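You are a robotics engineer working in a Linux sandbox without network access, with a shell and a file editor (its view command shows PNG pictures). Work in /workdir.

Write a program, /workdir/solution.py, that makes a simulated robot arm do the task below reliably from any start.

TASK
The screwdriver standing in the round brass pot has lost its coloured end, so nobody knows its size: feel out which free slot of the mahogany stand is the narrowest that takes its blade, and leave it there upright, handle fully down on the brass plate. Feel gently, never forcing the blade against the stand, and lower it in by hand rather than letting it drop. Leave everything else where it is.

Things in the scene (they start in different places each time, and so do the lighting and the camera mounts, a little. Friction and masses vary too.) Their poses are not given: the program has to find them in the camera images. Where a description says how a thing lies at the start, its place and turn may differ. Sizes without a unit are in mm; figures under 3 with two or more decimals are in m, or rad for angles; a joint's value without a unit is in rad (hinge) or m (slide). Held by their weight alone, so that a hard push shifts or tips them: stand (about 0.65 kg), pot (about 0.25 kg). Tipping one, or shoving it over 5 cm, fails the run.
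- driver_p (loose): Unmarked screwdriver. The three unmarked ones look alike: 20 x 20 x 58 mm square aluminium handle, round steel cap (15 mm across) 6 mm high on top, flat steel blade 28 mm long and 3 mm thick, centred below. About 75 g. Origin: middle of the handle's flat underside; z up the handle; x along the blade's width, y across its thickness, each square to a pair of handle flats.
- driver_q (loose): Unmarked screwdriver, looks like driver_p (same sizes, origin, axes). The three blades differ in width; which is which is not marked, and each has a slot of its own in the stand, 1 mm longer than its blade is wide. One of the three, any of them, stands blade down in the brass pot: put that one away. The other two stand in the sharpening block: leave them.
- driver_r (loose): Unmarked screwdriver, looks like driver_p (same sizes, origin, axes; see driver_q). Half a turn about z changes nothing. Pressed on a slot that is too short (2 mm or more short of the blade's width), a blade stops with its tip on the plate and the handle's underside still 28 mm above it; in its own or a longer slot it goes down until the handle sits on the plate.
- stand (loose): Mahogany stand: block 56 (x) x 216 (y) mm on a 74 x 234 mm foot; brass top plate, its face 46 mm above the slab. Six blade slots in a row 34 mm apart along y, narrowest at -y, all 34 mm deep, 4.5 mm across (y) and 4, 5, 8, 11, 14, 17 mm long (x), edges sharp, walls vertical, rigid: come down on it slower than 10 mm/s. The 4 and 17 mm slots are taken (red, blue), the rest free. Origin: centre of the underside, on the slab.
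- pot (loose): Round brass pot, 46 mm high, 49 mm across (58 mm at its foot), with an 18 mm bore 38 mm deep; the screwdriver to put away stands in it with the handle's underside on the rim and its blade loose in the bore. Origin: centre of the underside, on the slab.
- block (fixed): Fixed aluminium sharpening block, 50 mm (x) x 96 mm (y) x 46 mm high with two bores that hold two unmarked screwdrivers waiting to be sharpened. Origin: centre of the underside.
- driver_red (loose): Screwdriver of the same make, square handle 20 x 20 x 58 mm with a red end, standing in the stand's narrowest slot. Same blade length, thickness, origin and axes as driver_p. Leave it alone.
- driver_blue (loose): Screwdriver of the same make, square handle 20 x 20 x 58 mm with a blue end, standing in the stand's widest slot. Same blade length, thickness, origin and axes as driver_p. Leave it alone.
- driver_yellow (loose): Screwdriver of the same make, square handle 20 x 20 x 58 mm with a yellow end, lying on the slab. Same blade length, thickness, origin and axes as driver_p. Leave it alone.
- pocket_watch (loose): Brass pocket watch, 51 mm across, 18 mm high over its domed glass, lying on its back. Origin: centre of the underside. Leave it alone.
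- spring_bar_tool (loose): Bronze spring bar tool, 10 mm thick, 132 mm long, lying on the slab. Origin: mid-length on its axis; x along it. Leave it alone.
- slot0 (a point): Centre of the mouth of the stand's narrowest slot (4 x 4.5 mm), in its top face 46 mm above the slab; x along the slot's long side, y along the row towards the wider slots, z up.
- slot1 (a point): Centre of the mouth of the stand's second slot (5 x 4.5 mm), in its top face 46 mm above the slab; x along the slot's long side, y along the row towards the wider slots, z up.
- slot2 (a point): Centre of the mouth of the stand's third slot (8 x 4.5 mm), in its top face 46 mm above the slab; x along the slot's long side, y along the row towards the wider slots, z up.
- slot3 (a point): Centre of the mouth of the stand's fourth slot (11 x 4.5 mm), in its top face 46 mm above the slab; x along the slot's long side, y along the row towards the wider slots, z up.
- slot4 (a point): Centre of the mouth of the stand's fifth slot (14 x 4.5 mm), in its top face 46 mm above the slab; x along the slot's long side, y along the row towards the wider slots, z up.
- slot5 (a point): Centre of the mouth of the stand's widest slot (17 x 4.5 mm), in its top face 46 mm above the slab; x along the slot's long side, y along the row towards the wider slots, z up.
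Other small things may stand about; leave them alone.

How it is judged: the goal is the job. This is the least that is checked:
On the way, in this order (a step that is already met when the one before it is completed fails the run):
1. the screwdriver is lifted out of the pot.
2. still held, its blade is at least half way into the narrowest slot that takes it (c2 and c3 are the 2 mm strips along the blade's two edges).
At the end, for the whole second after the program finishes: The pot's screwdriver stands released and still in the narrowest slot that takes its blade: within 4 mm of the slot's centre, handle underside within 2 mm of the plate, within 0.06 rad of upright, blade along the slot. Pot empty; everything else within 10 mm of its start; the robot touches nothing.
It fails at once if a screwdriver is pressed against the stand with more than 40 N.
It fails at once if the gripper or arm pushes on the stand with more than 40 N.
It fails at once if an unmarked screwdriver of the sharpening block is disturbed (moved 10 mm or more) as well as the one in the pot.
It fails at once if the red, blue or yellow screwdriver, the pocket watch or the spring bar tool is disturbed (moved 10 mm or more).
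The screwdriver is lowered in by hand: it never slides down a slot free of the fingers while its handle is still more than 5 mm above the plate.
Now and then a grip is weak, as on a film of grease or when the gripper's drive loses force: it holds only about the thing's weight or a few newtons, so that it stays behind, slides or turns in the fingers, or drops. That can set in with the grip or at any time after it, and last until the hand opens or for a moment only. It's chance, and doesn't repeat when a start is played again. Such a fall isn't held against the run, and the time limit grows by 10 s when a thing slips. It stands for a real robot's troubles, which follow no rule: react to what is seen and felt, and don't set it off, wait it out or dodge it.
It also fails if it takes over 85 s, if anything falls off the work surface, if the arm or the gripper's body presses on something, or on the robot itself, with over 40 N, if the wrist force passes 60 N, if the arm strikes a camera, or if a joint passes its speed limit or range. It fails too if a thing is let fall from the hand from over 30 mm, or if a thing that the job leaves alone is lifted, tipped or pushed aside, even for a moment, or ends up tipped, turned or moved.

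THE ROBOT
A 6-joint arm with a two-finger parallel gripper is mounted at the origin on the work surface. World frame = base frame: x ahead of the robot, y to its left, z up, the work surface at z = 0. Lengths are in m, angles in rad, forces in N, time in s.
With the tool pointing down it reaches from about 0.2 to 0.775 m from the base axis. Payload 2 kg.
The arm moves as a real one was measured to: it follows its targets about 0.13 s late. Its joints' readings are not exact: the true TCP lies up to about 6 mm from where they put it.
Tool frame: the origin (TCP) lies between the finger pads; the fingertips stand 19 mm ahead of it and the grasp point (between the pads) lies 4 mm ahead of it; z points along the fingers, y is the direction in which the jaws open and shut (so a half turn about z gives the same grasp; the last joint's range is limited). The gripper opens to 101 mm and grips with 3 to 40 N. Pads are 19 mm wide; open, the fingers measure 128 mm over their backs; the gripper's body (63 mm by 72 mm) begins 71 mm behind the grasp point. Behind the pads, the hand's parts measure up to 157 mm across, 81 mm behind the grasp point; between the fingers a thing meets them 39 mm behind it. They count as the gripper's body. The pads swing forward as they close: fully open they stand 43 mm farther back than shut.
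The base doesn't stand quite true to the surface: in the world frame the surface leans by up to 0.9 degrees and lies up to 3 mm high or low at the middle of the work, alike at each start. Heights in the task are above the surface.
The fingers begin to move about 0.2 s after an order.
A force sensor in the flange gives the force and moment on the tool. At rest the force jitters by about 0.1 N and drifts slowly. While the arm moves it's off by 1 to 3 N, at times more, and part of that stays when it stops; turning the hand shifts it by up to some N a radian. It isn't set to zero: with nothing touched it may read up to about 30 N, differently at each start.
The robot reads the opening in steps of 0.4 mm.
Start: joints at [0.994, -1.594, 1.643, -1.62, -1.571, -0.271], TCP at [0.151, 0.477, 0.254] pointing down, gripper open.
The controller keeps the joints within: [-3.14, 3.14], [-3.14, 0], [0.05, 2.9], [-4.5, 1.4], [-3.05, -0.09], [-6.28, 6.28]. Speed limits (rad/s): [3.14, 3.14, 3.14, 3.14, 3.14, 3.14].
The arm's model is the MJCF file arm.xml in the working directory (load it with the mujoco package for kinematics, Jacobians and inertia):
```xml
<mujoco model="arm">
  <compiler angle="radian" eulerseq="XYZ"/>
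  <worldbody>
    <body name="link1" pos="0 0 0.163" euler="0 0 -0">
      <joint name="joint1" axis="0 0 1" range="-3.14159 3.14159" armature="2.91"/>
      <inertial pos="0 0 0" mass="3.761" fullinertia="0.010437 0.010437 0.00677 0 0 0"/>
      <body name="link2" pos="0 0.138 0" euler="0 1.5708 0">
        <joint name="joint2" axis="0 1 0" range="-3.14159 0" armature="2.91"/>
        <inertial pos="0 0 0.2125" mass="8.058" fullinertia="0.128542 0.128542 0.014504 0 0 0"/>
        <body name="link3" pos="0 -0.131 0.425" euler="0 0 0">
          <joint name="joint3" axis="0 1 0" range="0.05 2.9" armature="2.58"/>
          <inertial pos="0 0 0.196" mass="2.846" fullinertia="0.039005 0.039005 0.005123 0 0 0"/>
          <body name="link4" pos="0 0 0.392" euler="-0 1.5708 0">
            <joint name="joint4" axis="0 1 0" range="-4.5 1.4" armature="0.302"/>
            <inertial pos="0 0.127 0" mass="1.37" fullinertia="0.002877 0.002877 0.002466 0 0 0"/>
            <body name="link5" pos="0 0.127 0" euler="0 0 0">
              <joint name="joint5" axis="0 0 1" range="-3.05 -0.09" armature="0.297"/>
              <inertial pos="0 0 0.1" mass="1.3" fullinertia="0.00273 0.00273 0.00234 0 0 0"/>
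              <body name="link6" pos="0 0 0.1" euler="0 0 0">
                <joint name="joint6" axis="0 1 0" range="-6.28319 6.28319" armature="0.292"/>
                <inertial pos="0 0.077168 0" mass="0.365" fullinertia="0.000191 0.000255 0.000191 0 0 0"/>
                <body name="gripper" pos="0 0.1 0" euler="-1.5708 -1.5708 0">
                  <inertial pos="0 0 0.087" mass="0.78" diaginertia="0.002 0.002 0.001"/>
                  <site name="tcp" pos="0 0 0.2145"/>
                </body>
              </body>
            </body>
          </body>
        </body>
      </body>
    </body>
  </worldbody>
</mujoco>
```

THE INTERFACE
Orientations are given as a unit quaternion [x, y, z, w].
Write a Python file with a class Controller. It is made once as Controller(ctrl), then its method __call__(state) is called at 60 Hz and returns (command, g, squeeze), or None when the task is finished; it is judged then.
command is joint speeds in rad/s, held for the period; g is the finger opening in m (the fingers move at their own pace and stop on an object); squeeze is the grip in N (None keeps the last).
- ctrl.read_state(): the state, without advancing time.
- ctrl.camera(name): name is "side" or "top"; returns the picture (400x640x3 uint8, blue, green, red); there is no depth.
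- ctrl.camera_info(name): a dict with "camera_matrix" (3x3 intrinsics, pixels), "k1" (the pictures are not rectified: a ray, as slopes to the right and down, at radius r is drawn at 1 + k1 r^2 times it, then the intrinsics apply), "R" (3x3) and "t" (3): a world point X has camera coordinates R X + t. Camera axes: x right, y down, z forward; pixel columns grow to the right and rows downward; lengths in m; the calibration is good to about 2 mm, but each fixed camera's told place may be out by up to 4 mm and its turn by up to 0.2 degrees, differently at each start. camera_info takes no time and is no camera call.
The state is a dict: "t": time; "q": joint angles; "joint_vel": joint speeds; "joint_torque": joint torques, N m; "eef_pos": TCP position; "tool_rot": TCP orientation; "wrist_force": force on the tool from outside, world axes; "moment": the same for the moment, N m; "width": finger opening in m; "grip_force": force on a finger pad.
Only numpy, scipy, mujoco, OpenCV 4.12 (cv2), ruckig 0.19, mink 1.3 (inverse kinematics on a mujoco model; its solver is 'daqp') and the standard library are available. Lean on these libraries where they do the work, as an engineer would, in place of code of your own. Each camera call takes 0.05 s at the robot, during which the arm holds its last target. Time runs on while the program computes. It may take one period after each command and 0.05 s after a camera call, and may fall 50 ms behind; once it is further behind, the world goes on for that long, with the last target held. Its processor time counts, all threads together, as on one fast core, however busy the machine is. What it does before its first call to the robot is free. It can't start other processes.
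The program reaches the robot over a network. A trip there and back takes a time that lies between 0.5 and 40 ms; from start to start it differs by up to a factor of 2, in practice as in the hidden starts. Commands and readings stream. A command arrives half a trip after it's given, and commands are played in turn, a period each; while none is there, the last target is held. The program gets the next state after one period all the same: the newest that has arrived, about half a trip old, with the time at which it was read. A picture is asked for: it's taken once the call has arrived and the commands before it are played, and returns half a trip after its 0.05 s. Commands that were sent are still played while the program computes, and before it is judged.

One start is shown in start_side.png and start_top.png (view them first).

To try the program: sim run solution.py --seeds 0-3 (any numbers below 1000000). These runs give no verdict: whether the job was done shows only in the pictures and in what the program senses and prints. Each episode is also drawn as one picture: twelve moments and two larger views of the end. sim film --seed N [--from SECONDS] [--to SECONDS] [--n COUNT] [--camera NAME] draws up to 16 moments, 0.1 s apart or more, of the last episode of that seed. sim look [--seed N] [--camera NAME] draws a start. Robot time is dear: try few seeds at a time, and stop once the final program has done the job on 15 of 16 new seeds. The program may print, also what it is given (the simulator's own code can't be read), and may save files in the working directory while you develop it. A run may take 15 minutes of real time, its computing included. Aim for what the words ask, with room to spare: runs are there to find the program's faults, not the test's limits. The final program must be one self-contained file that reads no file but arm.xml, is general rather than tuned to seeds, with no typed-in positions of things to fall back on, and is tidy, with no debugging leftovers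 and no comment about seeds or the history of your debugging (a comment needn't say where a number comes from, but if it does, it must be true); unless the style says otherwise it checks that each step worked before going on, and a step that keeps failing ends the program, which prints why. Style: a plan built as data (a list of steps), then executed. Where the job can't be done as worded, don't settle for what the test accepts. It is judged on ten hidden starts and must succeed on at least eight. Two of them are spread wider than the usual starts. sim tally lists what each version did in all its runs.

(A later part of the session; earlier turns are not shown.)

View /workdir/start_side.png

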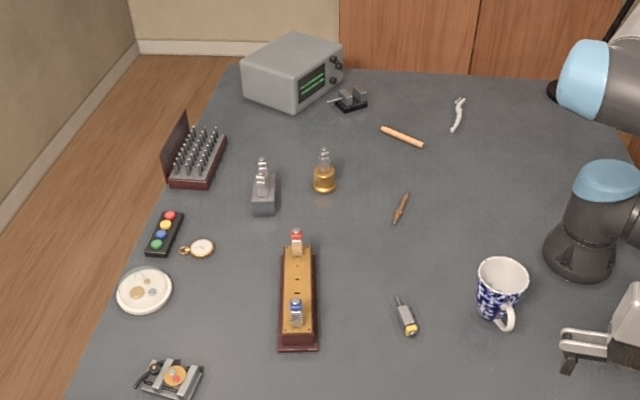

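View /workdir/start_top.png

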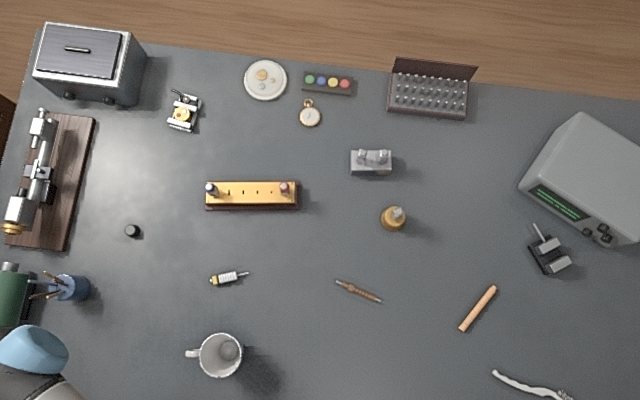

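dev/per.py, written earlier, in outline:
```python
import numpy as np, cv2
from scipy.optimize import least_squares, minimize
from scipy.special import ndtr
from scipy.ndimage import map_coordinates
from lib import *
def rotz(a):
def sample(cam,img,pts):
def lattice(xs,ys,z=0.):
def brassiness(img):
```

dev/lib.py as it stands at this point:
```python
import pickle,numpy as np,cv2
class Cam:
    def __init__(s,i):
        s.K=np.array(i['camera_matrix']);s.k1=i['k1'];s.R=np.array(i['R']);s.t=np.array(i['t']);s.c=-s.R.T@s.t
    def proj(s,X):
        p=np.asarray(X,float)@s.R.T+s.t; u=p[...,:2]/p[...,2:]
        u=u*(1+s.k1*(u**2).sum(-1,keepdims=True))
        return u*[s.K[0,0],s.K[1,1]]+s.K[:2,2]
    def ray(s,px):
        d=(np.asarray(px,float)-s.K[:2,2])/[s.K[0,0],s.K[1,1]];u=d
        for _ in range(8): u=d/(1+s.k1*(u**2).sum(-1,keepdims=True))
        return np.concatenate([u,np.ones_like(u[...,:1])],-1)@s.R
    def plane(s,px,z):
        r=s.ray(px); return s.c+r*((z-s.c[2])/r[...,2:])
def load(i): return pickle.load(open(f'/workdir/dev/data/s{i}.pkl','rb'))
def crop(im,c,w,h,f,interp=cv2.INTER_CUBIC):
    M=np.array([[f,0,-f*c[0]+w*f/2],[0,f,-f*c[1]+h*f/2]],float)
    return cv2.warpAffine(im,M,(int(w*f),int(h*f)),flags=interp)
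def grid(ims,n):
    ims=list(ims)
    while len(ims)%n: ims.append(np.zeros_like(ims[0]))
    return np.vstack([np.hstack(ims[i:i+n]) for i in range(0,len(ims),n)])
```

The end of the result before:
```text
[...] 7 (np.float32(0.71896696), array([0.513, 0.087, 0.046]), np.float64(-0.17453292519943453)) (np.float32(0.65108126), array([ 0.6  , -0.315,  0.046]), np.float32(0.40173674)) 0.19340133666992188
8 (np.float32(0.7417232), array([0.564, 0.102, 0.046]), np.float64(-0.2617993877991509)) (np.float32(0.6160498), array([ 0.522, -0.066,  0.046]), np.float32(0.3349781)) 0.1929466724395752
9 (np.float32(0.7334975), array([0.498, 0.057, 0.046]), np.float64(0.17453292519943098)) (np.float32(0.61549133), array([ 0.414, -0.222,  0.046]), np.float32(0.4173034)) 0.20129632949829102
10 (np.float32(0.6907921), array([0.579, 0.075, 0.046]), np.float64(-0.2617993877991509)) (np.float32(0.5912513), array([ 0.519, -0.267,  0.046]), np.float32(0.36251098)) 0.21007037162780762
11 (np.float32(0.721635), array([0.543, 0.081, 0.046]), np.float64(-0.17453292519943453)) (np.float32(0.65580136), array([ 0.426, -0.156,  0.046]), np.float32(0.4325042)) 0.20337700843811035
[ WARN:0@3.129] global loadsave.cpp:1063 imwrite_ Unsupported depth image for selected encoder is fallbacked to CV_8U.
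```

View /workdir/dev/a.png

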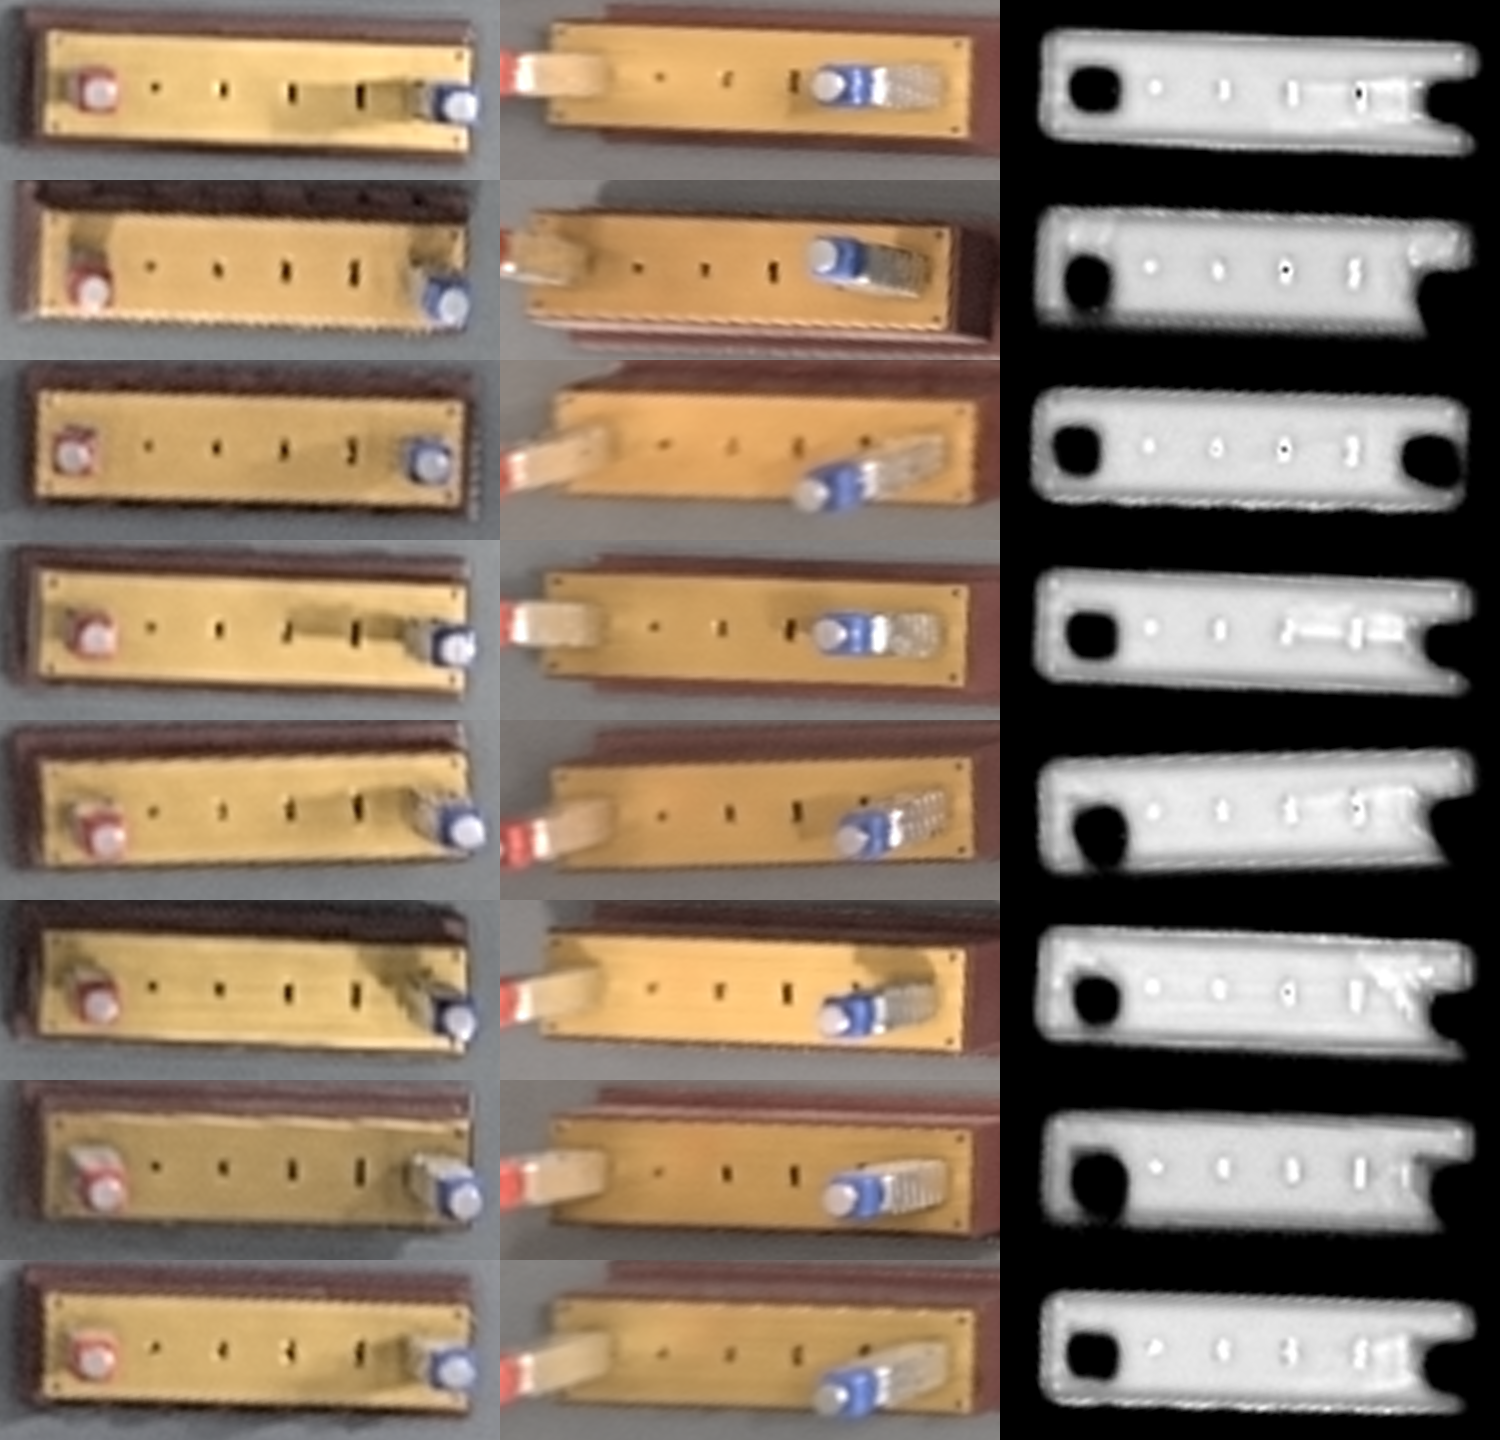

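```bash
cd /workdir/dev; cat > per2.py <<'E'
from per import *
def fit_plate(cam,img,c,yaw,z=PLATE_Z):
    g=np.log(img[...,1]+20)
    c=np.array([c[0],c[1],z]); half=np.array([26.5,106])*MM
    for reach in (9*MM,3*MM,2.5*MM):
        R=rotz(yaw); off=np.arange(-reach,reach+1e-6,.25*MM); rows=[];rhs=[]
        for ax,al in((0,np.arange(-96,97,8)*MM),(1,np.array([-21,-17,-13,-6,0,6,13,17,21])*MM)):
            for sg in(-1,1):
                for a in al:
                    L=np.zeros((len(off),5,3));L[...,ax]=sg*(half[ax]+off)[:,None];L[...,1-ax]=a+np.linspace(-3,3,5)*MM*(1 if ax==0 else .5)
                    n=np.zeros(3);n[ax]=sg*1.2*MM
                    d=(sample(cam,g,(L-n)@R.T+c)-sample(cam,g,(L+n)@R.T+c)).mean(1)
                    k=d.argmax()
                    if d[k]<.15: continue
                    w=np.clip(d-.6*d[k],0,None)*(abs(off-off[k])<2*MM); e=(w*off).sum()/w.sum()
                    rows.append([sg,0,-sg*a,1,0] if ax==0 else [0,sg,sg*a,0,1]);rhs.append(e)
        A=np.array(rows);b=np.array(rhs)/MM
        s=least_squares(lambda x:np.r_[A@x-b,x[3:]*.5],np.zeros(5),loss='cauchy',f_scale=.5).x*MM
        c=c+R@[s[0],s[1],0];yaw+=s[2];half=half+s[3:]
    return c,yaw,half,np.median(abs(A@s/MM-b))
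def slots(cam,img,c,yaw):
    o=[]
    for k in(1,2,3,4):
        L=lattice(np.arange(-11,11.1,.5)*MM,np.arange(-6,6.1,.5)*MM)
        v=sample(cam,img[...,1],(L+[0,SLOT_Y[k],0])@rotz(yaw).T+c)
        bg=np.median(np.c_[v[:,:3],v[:,-3:]],axis=1)[:,None]
        w=np.clip(1-v/bg-.12,0,None); o.append((L[...,:2]*w[...,None]).sum((0,1))/w.sum()/MM)
    return np.array(o)
if __name__=='__main__':
  np.set_printoptions(precision=2,suppress=True,linewidth=200)
  for i in range(12):
    d=load(i);T=Cam(d['top_info']);S=Cam(d['side_info']);top=np.mean(d['top'],0).astype(np.float32);side=np.mean(d['side'],0).astype(np.float32)
    b,p,m=coarse(T,top)
    c,y,h,r=fit_plate(T,top,b[1],b[2]); print(i,'top ',c/MM,round(np.degrees(y),2),h/MM,round(r,2),slots(T,top,c,y).ravel())
    c2,y2,h,r=fit_plate(S,side,c,y); print(i,'side',(c2-c)/MM,round(np.degrees(y2-y),2),h/MM,round(r,2),slots(S,side,c2,y2)[:3].ravel())
E
python per2.py
```

```text
0 top  [435.42 144.48  46.  ] -2.13 [ 25.97 108.81] 0.22 [-0.13  2.86 -0.04  3.2   0.27  3.56  0.32  3.59]
0 side [-5.25  4.29  0.  ] 0.17 [ 25.42 105.06] 0.1 [-0.12  1.01  0.04  0.72 -0.06  0.35]
1 top  [509.63 231.63  46.  ] 18.02 [ 26.5  105.53] 0.15 [-0.15  0.32  0.61  0.08  0.2   0.17  0.1   0.36]
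1 side [ 6.03 -5.94  0.  ] -0.07 [ 28.85 106.  ] 0.11 [-2.87  1.52 -3.41  1.19 -3.46  1.31]
2 top  [472.94 -27.29  46.  ] -16.38 [ 26.53 106.43] 0.16 [0.03 0.5  0.17 0.69 0.48 0.6  0.27 0.64]
2 side [0.96 7.47 0.  ] -0.04 [ 25.38 104.97] 0.1 [0.3  1.02 0.42 1.18 0.05 0.17]
3 top  [467.8  187.29  46.  ] 3.18 [ 26.19 105.7 ] 0.17 [ 0.17 -0.02  0.38  0.3   0.64  0.86  0.52  0.33]
3 side [-0.56  0.98  0.  ] 0.06 [ 25.59 105.67] 0.15 [ 0.31  0.78  0.26  0.91 -0.03  0.75]
4 top  [593.24 209.21  46.  ] -3.68 [ 25.95 106.1 ] 0.18 [0.61 0.23 1.2  1.21 1.64 1.03 0.87 0.87]
4 side [2.25 3.85 0.  ] 0.26 [ 25.06 104.88] 0.11 [0.63 0.68 0.23 0.64 0.29 0.47]
5 top  [545.9 205.5  46. ] -2.48 [ 26.17 106.08] 0.36 [0.33 0.47 0.34 0.04 0.86 0.62 0.33 0.46]
5 side [ 0.48 -1.26  0.  ] 0.31 [ 25.4  106.29] 0.1 [0.39 1.58 0.46 1.44 0.55 1.25]
6 top  [601.91 206.78  46.  ] 3.82 [ 26.09 105.81] 0.25 [-0.06  0.73 -0.04  0.6   0.53  1.16  0.88  1.11]
6 side [-0.18 -4.13  0.  ] -0.44 [ 29.37 111.59] 0.12 [3.69 5.73 3.26 5.61 3.18 5.57]
7 top  [513.96  89.49  46.  ] -11.56 [ 26.09 106.11] 0.15 [-0.66  1.   -0.17  0.78 -0.21  0.9  -0.35  1.4 ]
7 side [2.41 3.34 0.  ] -0.06 [ 25.18 105.1 ] 0.13 [0.67 0.94 0.45 0.62 0.14 0.16]
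8 top  [562.26 103.16  46.  ] -14.26 [ 26.21 106.47] 0.13 [-0.48  0.65  0.13  0.74 -0.    1.18  0.1   1.36]
8 side [-2.97 -2.88  0.  ] -0.13 [ 25.4  105.45] 0.11 [ 0.22  1.19 -0.13  0.89  0.26  0.68]
9 top  [498.06  57.38  46.  ] 10.88 [ 26.07 106.33] 0.11 [ 0.24  0.31  0.27  0.42 -0.25  0.66  0.1   0.57]
9 side [ 1.7  -0.68  0.  ] 0.59 [ 28.6  113.76] 0.18 [nan nan nan nan nan nan]
10 top  [578.87  76.44  46.  ] -14.24 [ 25.93 106.08] 0.1 [-0.33  0.01 -0.47  0.2   0.23  0.24  0.09  0.4 ]
10 side [-4.17 -0.06  0.  ] -0.05 [ 25.09 112.22] 0.08 [ nan  nan 0.7  6.   0.85 5.91]
11 top  [542.62  82.18  46.  ] -7.69 [ 26.28 106.25] 0.25 [1.2  0.69 1.25 0.82 0.46 0.6  1.07 0.52]
11 side [ 7.64 -1.66  0.  ] 0.02 [ 25.28 106.  ] 0.11 [1.27 1.63 0.05 1.59 0.17 1.3 ]
/workdir/dev/per2.py:27: RuntimeWarning: invalid value encountered in divide
  w=np.clip(1-v/bg-.12,0,None); o.append((L[...,:2]*w[...,None]).sum((0,1))/w.sum()/MM)
```

```bash
cd /workdir/dev; cat > per3.py <<'E'
from per import *
def cover(cam,pts,px,blur):
    h=cv2.convexHull(cam.proj(pts).astype(np.float32),returnPoints=False)[:,0]
    P=cam.proj(pts)[h]; e=np.roll(P,-1,0)-P; n=np.c_[e[:,1],-e[:,0]]; n/=np.linalg.norm(n,axis=1,keepdims=True)+1e-12
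    return np.clip(.5-(px@n.T-(P*n).sum(1)).max(-1)/blur,0,1)
def ring(r,z,n=24,ph=0):
    a=ph+np.arange(n)*2*np.pi/n; return np.c_[r*np.cos(a),r*np.sin(a),np.full(n,z)]
def fit_pot(cam,img,c,show=None):
    u,v=np.round(cam.proj(c)).astype(int); h=20; f=3
    b,g,r=cv2.split(img[v-h:v+h+1,u-h:u+h+1]); obs=(g+r)/2-b; obs=obs/((g+r)/2+20)
    ax=(np.arange((2*h+1)*f)-(f-1)/2)/f-h
    px=np.stack(np.meshgrid(u+ax,v+ax),-1)
    def soft(m,s): return cv2.GaussianBlur(cv2.resize(m,(2*h+1,)*2,interpolation=cv2.INTER_AREA),(0,0),s)
    def potm(x):
        p=np.array([x[0],x[1],0])*MM
        top=cover(cam,ring(24.5*MM,46*MM)+p,px,1/f)
        al=np.maximum(cover(cam,np.r_[ring(24.5*MM,46*MM),ring(24.5*MM,0)]+p,px,1/f),cover(cam,np.r_[ring(29*MM,0),ring(28*MM,7*MM)]+p,px,1/f))
        return top,al-top
    def model(x,pm):
        q=np.array([x[0],x[1],0])*MM
        hd=cover(cam,np.r_[ring(14*MM,46*MM,4,x[2]+np.pi/4),ring(14*MM,104*MM,4,x[2]+np.pi/4)]+q,px,1/f)
        ht=cover(cam,ring(14*MM,104*MM,4,x[2]+np.pi/4)+q,px,1/f)
        A=np.stack([np.ones(obs.size)]+[soft(m,1.).ravel() for m in(pm[0]*(1-hd),pm[1]*(1-hd),hd-ht,ht)],1)
        return A@np.linalg.lstsq(A,obs.ravel(),rcond=None)[0]-obs.ravel()
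    s=least_squares(lambda x:model([x[0],x[1],0],potm(x)),c[:2]/MM,diff_step=2e-4,max_nfev=10); pm=potm(s.x)
    ys=np.radians(np.arange(0,90,10)); cs=[(model([*s.x,y],pm)**2).sum() for y in ys]
    s2=least_squares(lambda x:np.r_[model([*(s.x+x[:2]-10),x[2]-10],pm),(x[:2]-10)*.02],[10,10,10+ys[np.argmin(cs)]],diff_step=2e-3,max_nfev=10)
    return s.x,s2.x[:2]-10,s2.x[2]-10,np.array(cs),np.sqrt((s2.fun**2).mean())
if __name__=='__main__':
  import time
  np.set_printoptions(precision=2,suppress=True,linewidth=200);o=[];o2=[]
  for i in range(12):
    d=load(i);T=Cam(d['top_info']);S=Cam(d['side_info']);top=np.mean(d['top'],0).astype(np.float32);side=np.mean(d['side'],0).astype(np.float32)
    b,p,m=coarse(T,top);t=time.time()
    c,dx,y,cs,r=fit_pot(T,top,p[1]);print(i,c,dx,round(np.degrees(y)),cs,r,time.time()-t)
    X=np.r_[c+dx,60]*MM;cc=T.proj(X);im=crop(top,cc,40,40,8).clip(0,255).astype(np.uint8)
    for z in(46,104):
        for q in T.proj(ring(14*MM,z*MM,4,y+np.pi/4)+X*[1,1,0]): cv2.circle(im,tuple(((q-cc)*8+160).astype(int).tolist()),2,(0,0,255) if z>50 else (255,0,0),-1)
    for q in T.proj(ring(24.5*MM,46*MM)+np.r_[c,0]*MM): cv2.circle(im,tuple(((q-cc)*8+160).astype(int).tolist()),1,(0,255,0),-1)
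    o.append(im)
  cv2.imwrite('a.png',grid(o,6))
E
python per3.py
```

View /workdir/dev/a.png

```text
0 [ 437.42 -165.59] [ 0.17 -0.07] 47 [1.69 1.67 1.6  1.51 1.43 1.42 1.48 1.57 1.65] 0.029037327718478192 0.25284481048583984
1 [ 569.17 -123.75] [ 1.78 -1.43] 31 [1.03 0.99 0.94 0.89 0.88 0.9  0.96 1.01 1.04] 0.02143122355277529 0.24068713188171387
2 [ 585.77 -199.5 ] [ 0.18 -0.07] 8 [1.74 1.71 1.76 1.84 1.91 1.96 1.95 1.88 1.81] 0.031857759928059955 0.22832059860229492
3 [ 488.2  -295.53] [ 1.72 -1.43] 53 [1.38 1.41 1.4  1.37 1.26 1.2  1.2  1.25 1.32] 0.025884735391679393 0.23308777809143066
4 [ 396.02 -155.93] [-1.03  2.49] -8 [1.4  1.42 1.47 1.51 1.55 1.54 1.49 1.44 1.4 ] 0.027765456872413895 0.21992969512939453
5 [ 467.47 -237.94] [ 1.3  -2.42] 31 [1.43 1.39 1.34 1.31 1.33 1.39 1.44 1.47 1.47] 0.02715729069015181 0.26128101348876953
6 [ 580.93 -315.88] [ 2.13 -1.55] 73 [1.02 1.07 1.14 1.2  1.23 1.15 1.06 1.   0.99] 0.023884838407765185 0.28746962547302246
7 [ 608.96 -322.76] [ 2.47 -2.5 ] 28 [1.68 1.64 1.61 1.63 1.73 1.81 1.76 1.73 1.7 ] 0.029254728415685775 0.2708261013031006
8 [525.54 -67.53] [ 0.35 -0.69] 41 [2.4  2.33 2.23 2.16 2.13 2.17 2.26 2.37 2.43] 0.03535563292058757 0.252901554107666
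9 [ 415.96 -228.07] [ 0.57 -0.87] 84 [1.35 1.43 1.53 1.59 1.58 1.53 1.45 1.37 1.34] 0.027809649528363612 0.2599024772644043
10 [ 524.66 -273.32] [ 1.22 -1.64] 76 [1.79 1.85 1.89 1.91 1.89 1.83 1.77 1.73 1.74] 0.031354900611697926 0.25541138648986816
11 [ 428.72 -157.55] [-0.38  1.18] 84 [1.17 1.21 1.27 1.32 1.33 1.31 1.25 1.19 1.15] 0.025654803953513088 0.2307436466217041
```

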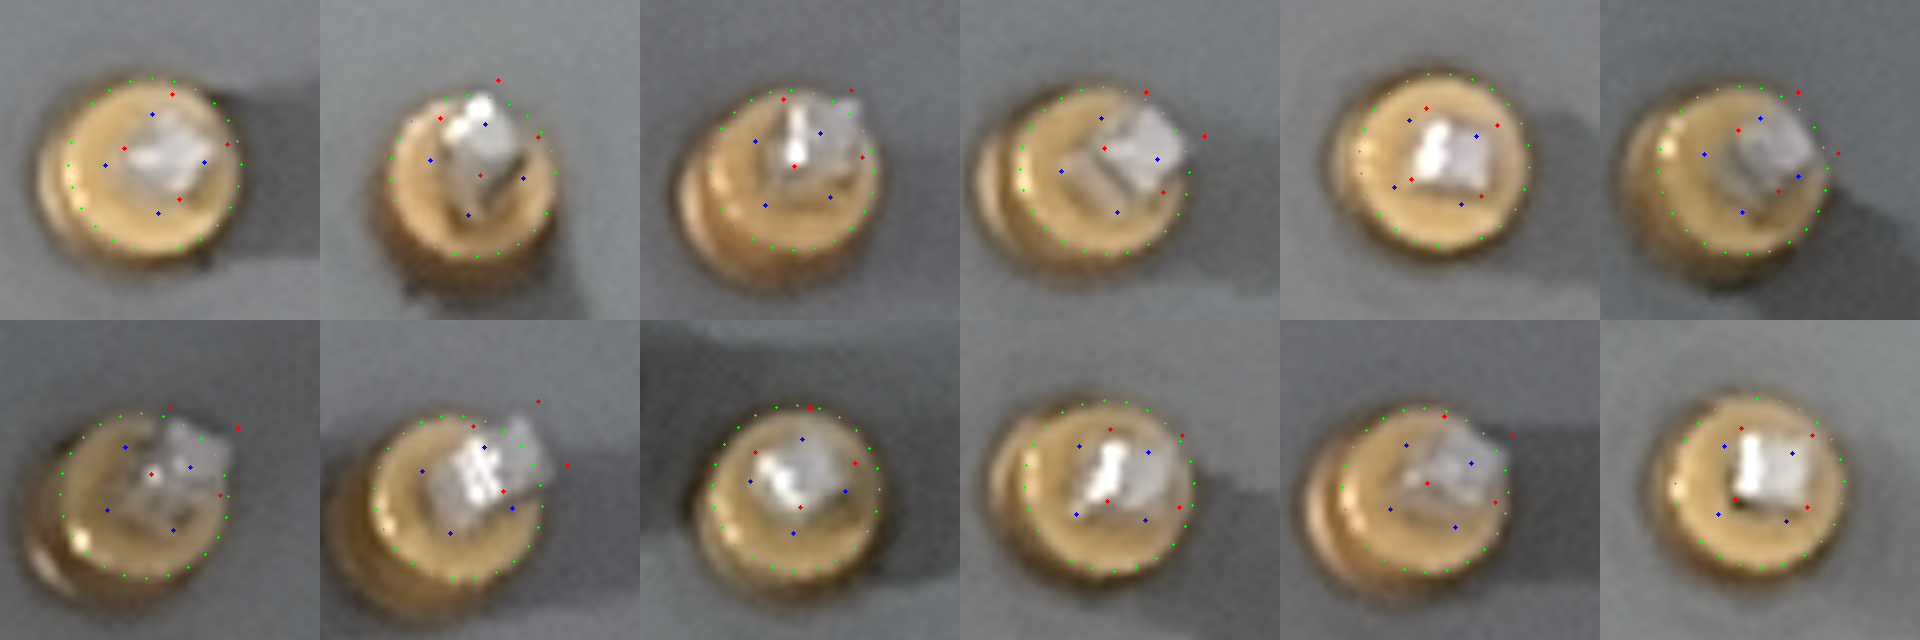

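```bash
cd /workdir/dev; cat > mot.py <<'E'
import numpy as np, mujoco, mink, ruckig
from scipy.spatial.transform import Rotation
DT=1/60
def down(yaw):
    c,s=np.cos(yaw),np.sin(yaw)
    return np.array([[s,c,0],[-c,s,0],[0,0,-1.]])*[-1,1,1]
class Arm:
    def __init__(s):
        s.model=mujoco.MjModel.from_xml_path('/workdir/arm.xml'); s.conf=mink.Configuration(s.model)
        s.task=mink.FrameTask('tcp','site',position_cost=1.,orientation_cost=.5)
        s.limits=[mink.ConfigurationLimit(s.model)]
        s.g=.1;s.sq=10;s.log=[];s.tag=''
    def start(s,st):
        s.conf.update(np.array(st['q'])); T=s.conf.get_transform_frame_to_world('tcp','site'); s.p=T.translation().copy(); s.R=T.rotation().as_matrix()
    def step(s,p,R):
        s.p,s.R=p,R; q=s.conf.q.copy()
        s.task.set_target(mink.SE3.from_rotation_and_translation(mink.SO3.from_matrix(R),p))
        for _ in range(2): s.conf.integrate_inplace(mink.solve_ik(s.conf,[s.task],DT,'daqp',1e-9,limits=s.limits),DT)
        st=s.st
        s.log.append((s.tag,st['t'],*p,*st['eef_pos'],*st['wrist_force'],*st['moment'],st['width'],st['grip_force'],*st['q'],*s.conf.q,*st['joint_torque']))
        yield (s.conf.q-q)/DT,s.g,s.sq
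    def wait(s,T):
        for _ in range(round(T/DT)): yield from s.step(s.p,s.R)
    def move(s,p,R=None,v=.35,w=1.5,a=1.,stop=None):
        R=s.R if R is None else R; p=np.array(p,float); p0,R0=s.p,s.R
        rv=Rotation.from_matrix(R@R0.T).as_rotvec(); d=max(np.linalg.norm(p-p0),1e-9); an=max(np.linalg.norm(rv),1e-9)
        i=ruckig.InputParameter(1); i.current_position=[0];i.target_position=[1]
        i.max_velocity=[min(v/d,w/an)];i.max_acceleration=[min(a/d,4/an)];i.max_jerk=[10*i.max_acceleration[0]]
        tr=ruckig.Trajectory(1);ruckig.Ruckig(1).calculate(i,tr)
        for k in range(1,int(tr.duration/DT)+2):
            u=tr.at_time(min(k*DT,tr.duration))[0][0]
            yield from s.step(p0+u*(p-p0),Rotation.from_rotvec(u*rv).as_matrix()@R0)
            if stop and stop(): return True
E
cat > ex1.py <<'E'
import sys; sys.path.insert(0,'/workdir/dev')
from per2 import *; from per3 import *; from mot import *
def tool(yaw):
    y=np.array([np.cos(yaw),np.sin(yaw),0]);z=np.array([0,0,-1.]);return np.c_[np.cross(y,z),y,z]
class Controller:
    def __init__(s,c): s.a=Arm();s.c=c;s.gen=s.run();s.shots=[]
    def __call__(s,st):
        s.a.st=st
        return next(s.gen,None)
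    def shot(s,n):
        yield from s.a.wait(.35)
        s.shots.append((n,s.a.st,s.c.camera('side'),s.c.camera('top')))
    def run(s):
        a=s.a;c=s.c;a.start(a.st);T=Cam(c.camera_info('top'));S=Cam(c.camera_info('side'))
        yield from s.shot('start');top=s.shots[0][3].astype(np.float32)
        b,p,m=coarse(T,top);sc,sy,_,_=fit_plate(T,top,b[1],b[2]);pc,_,hy,_,_=fit_pot(T,top,p[1]);pc=pc*MM
        hy=(hy+np.pi/4)%(np.pi/2)-np.pi/4;print(sc,sy,pc,hy,a.R)
        a.g=.05;a.tag='go'
        yield from a.move([*pc,.2],tool(hy));yield from s.shot('above')
        yield from a.move([*pc,.145]);yield from s.shot('above2')
        a.g=0.002;yield from a.wait(.8);yield from s.shot('shut');a.g=.05;yield from a.wait(.8)
        yield from a.move([*pc,.088],v=.1);yield from s.shot('around')
        a.tag='close';a.g=0;a.sq=10;yield from a.wait(1.2);print(a.st['width'],a.st['grip_force']);a.sq=40;yield from s.shot('grip');print(a.st['width'],a.st['grip_force'])
        a.tag='lift';yield from a.move([*pc,.15],v=.1);yield from s.shot('lift')
        yield from a.move([*pc,.2])
        a.tag='show';P=np.array([.45,.42,.42])
        for y in(0,np.pi/4,np.pi/2):
            yield from a.move(P,tool(y));yield from s.shot('show')
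        X=sc+rotz(sy)@[0,-34*MM,0]
        yield from a.move([X[0],X[1],.2],tool(sy));yield from a.move([X[0],X[1],.046+.07+.015]);yield from s.shot('hover')
        for v in(.002,.005):
          for ax in(0,1,2):
            a.tag=f'free{ax}_{v}';e=np.eye(3)[ax]*v*.7
            yield from a.move(a.p+e,v=v,a=.05);yield from a.wait(.4);yield from a.move(a.p-e,v=v,a=.05);yield from a.wait(.4)
        a.tag='touch';f0=a.st['wrist_force'][2]
        yield from a.move(a.p-[0,0,.025],v=.004,a=.05,stop=lambda:a.st['wrist_force'][2]-f0>4)
        yield from a.wait(.5);yield from s.shot('touch')
        a.tag='up';yield from a.move(a.p+[0,0,.002],v=.002,a=.05);yield from a.wait(.4)
        pickle.dump((s.shots,a.log,c.camera_info('side'),c.camera_info('top'),sc,sy,pc),open('/workdir/dev/data/ex1.pkl','wb'))
E
cd ..; time sim run dev/ex1.py --seeds 0
```

```text
seed 0: ran (44.43 s, 0.68 s of it while the program computed)
  peaks (forces smoothed over 0.04 s; joint_speed as a share of its limit): {'wrist_N': 9.68, 'joint_speed': 0.46}
  printed:
    [0.43542805 0.14443107 0.046     ] -0.0375045439952107 [ 0.43741232 -0.16556563] -0.7486694804836969 [[ 3.01011006e-01  9.53620666e-01 -1.50648044e-05]
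     [ 9.53620665e-01 -3.01011006e-01 -3.63575980e-05]
     [-3.92060287e-05 -3.42207165e-06 -9.99999999e-01]]
    0.019656 12.548156529664993
    0.018954000000000002 42.12375104427338
seed 0 drawn, picture: /workdir/pics/film_13_0.png
1 run

real	1m19.995s
user	0m0.023s
sys	0m0.012s
```

View /workdir/pics/film_13_0.png

```bash
cd /workdir/dev; cat > v3.py <<'E'
from lib import *
from scipy.spatial.transform import Rotation
shots,log,si,ti,sc,sy,pc=pickle.load(open('data/ex1.pkl','rb'));S=Cam(si);T=Cam(ti)
o=[]
for n,st,a,b in shots:
    R=Rotation.from_quat(st['tool_rot']).as_matrix();p=st['eef_pos']
    for C,im in((S,a),(T,b)):
        c=C.proj(p+R[:,2]*.02);k=crop(im,c,80,110,4)
        for z in(0,.019,.042,.07): cv2.circle(k,tuple(((C.proj(p+R[:,2]*z)-c)*4+[160,220]).astype(int).tolist()),2,(0,0,255),-1)
        cv2.putText(k,n,(5,20),0,.7,(0,255,255),2);o.append(k)
cv2.imwrite('a.png',grid(o[::2],6));cv2.imwrite('b.png',grid(o[1::2],6))
E
python v3.py
```

View /workdir/dev/a.png

View /workdir/dev/b.png

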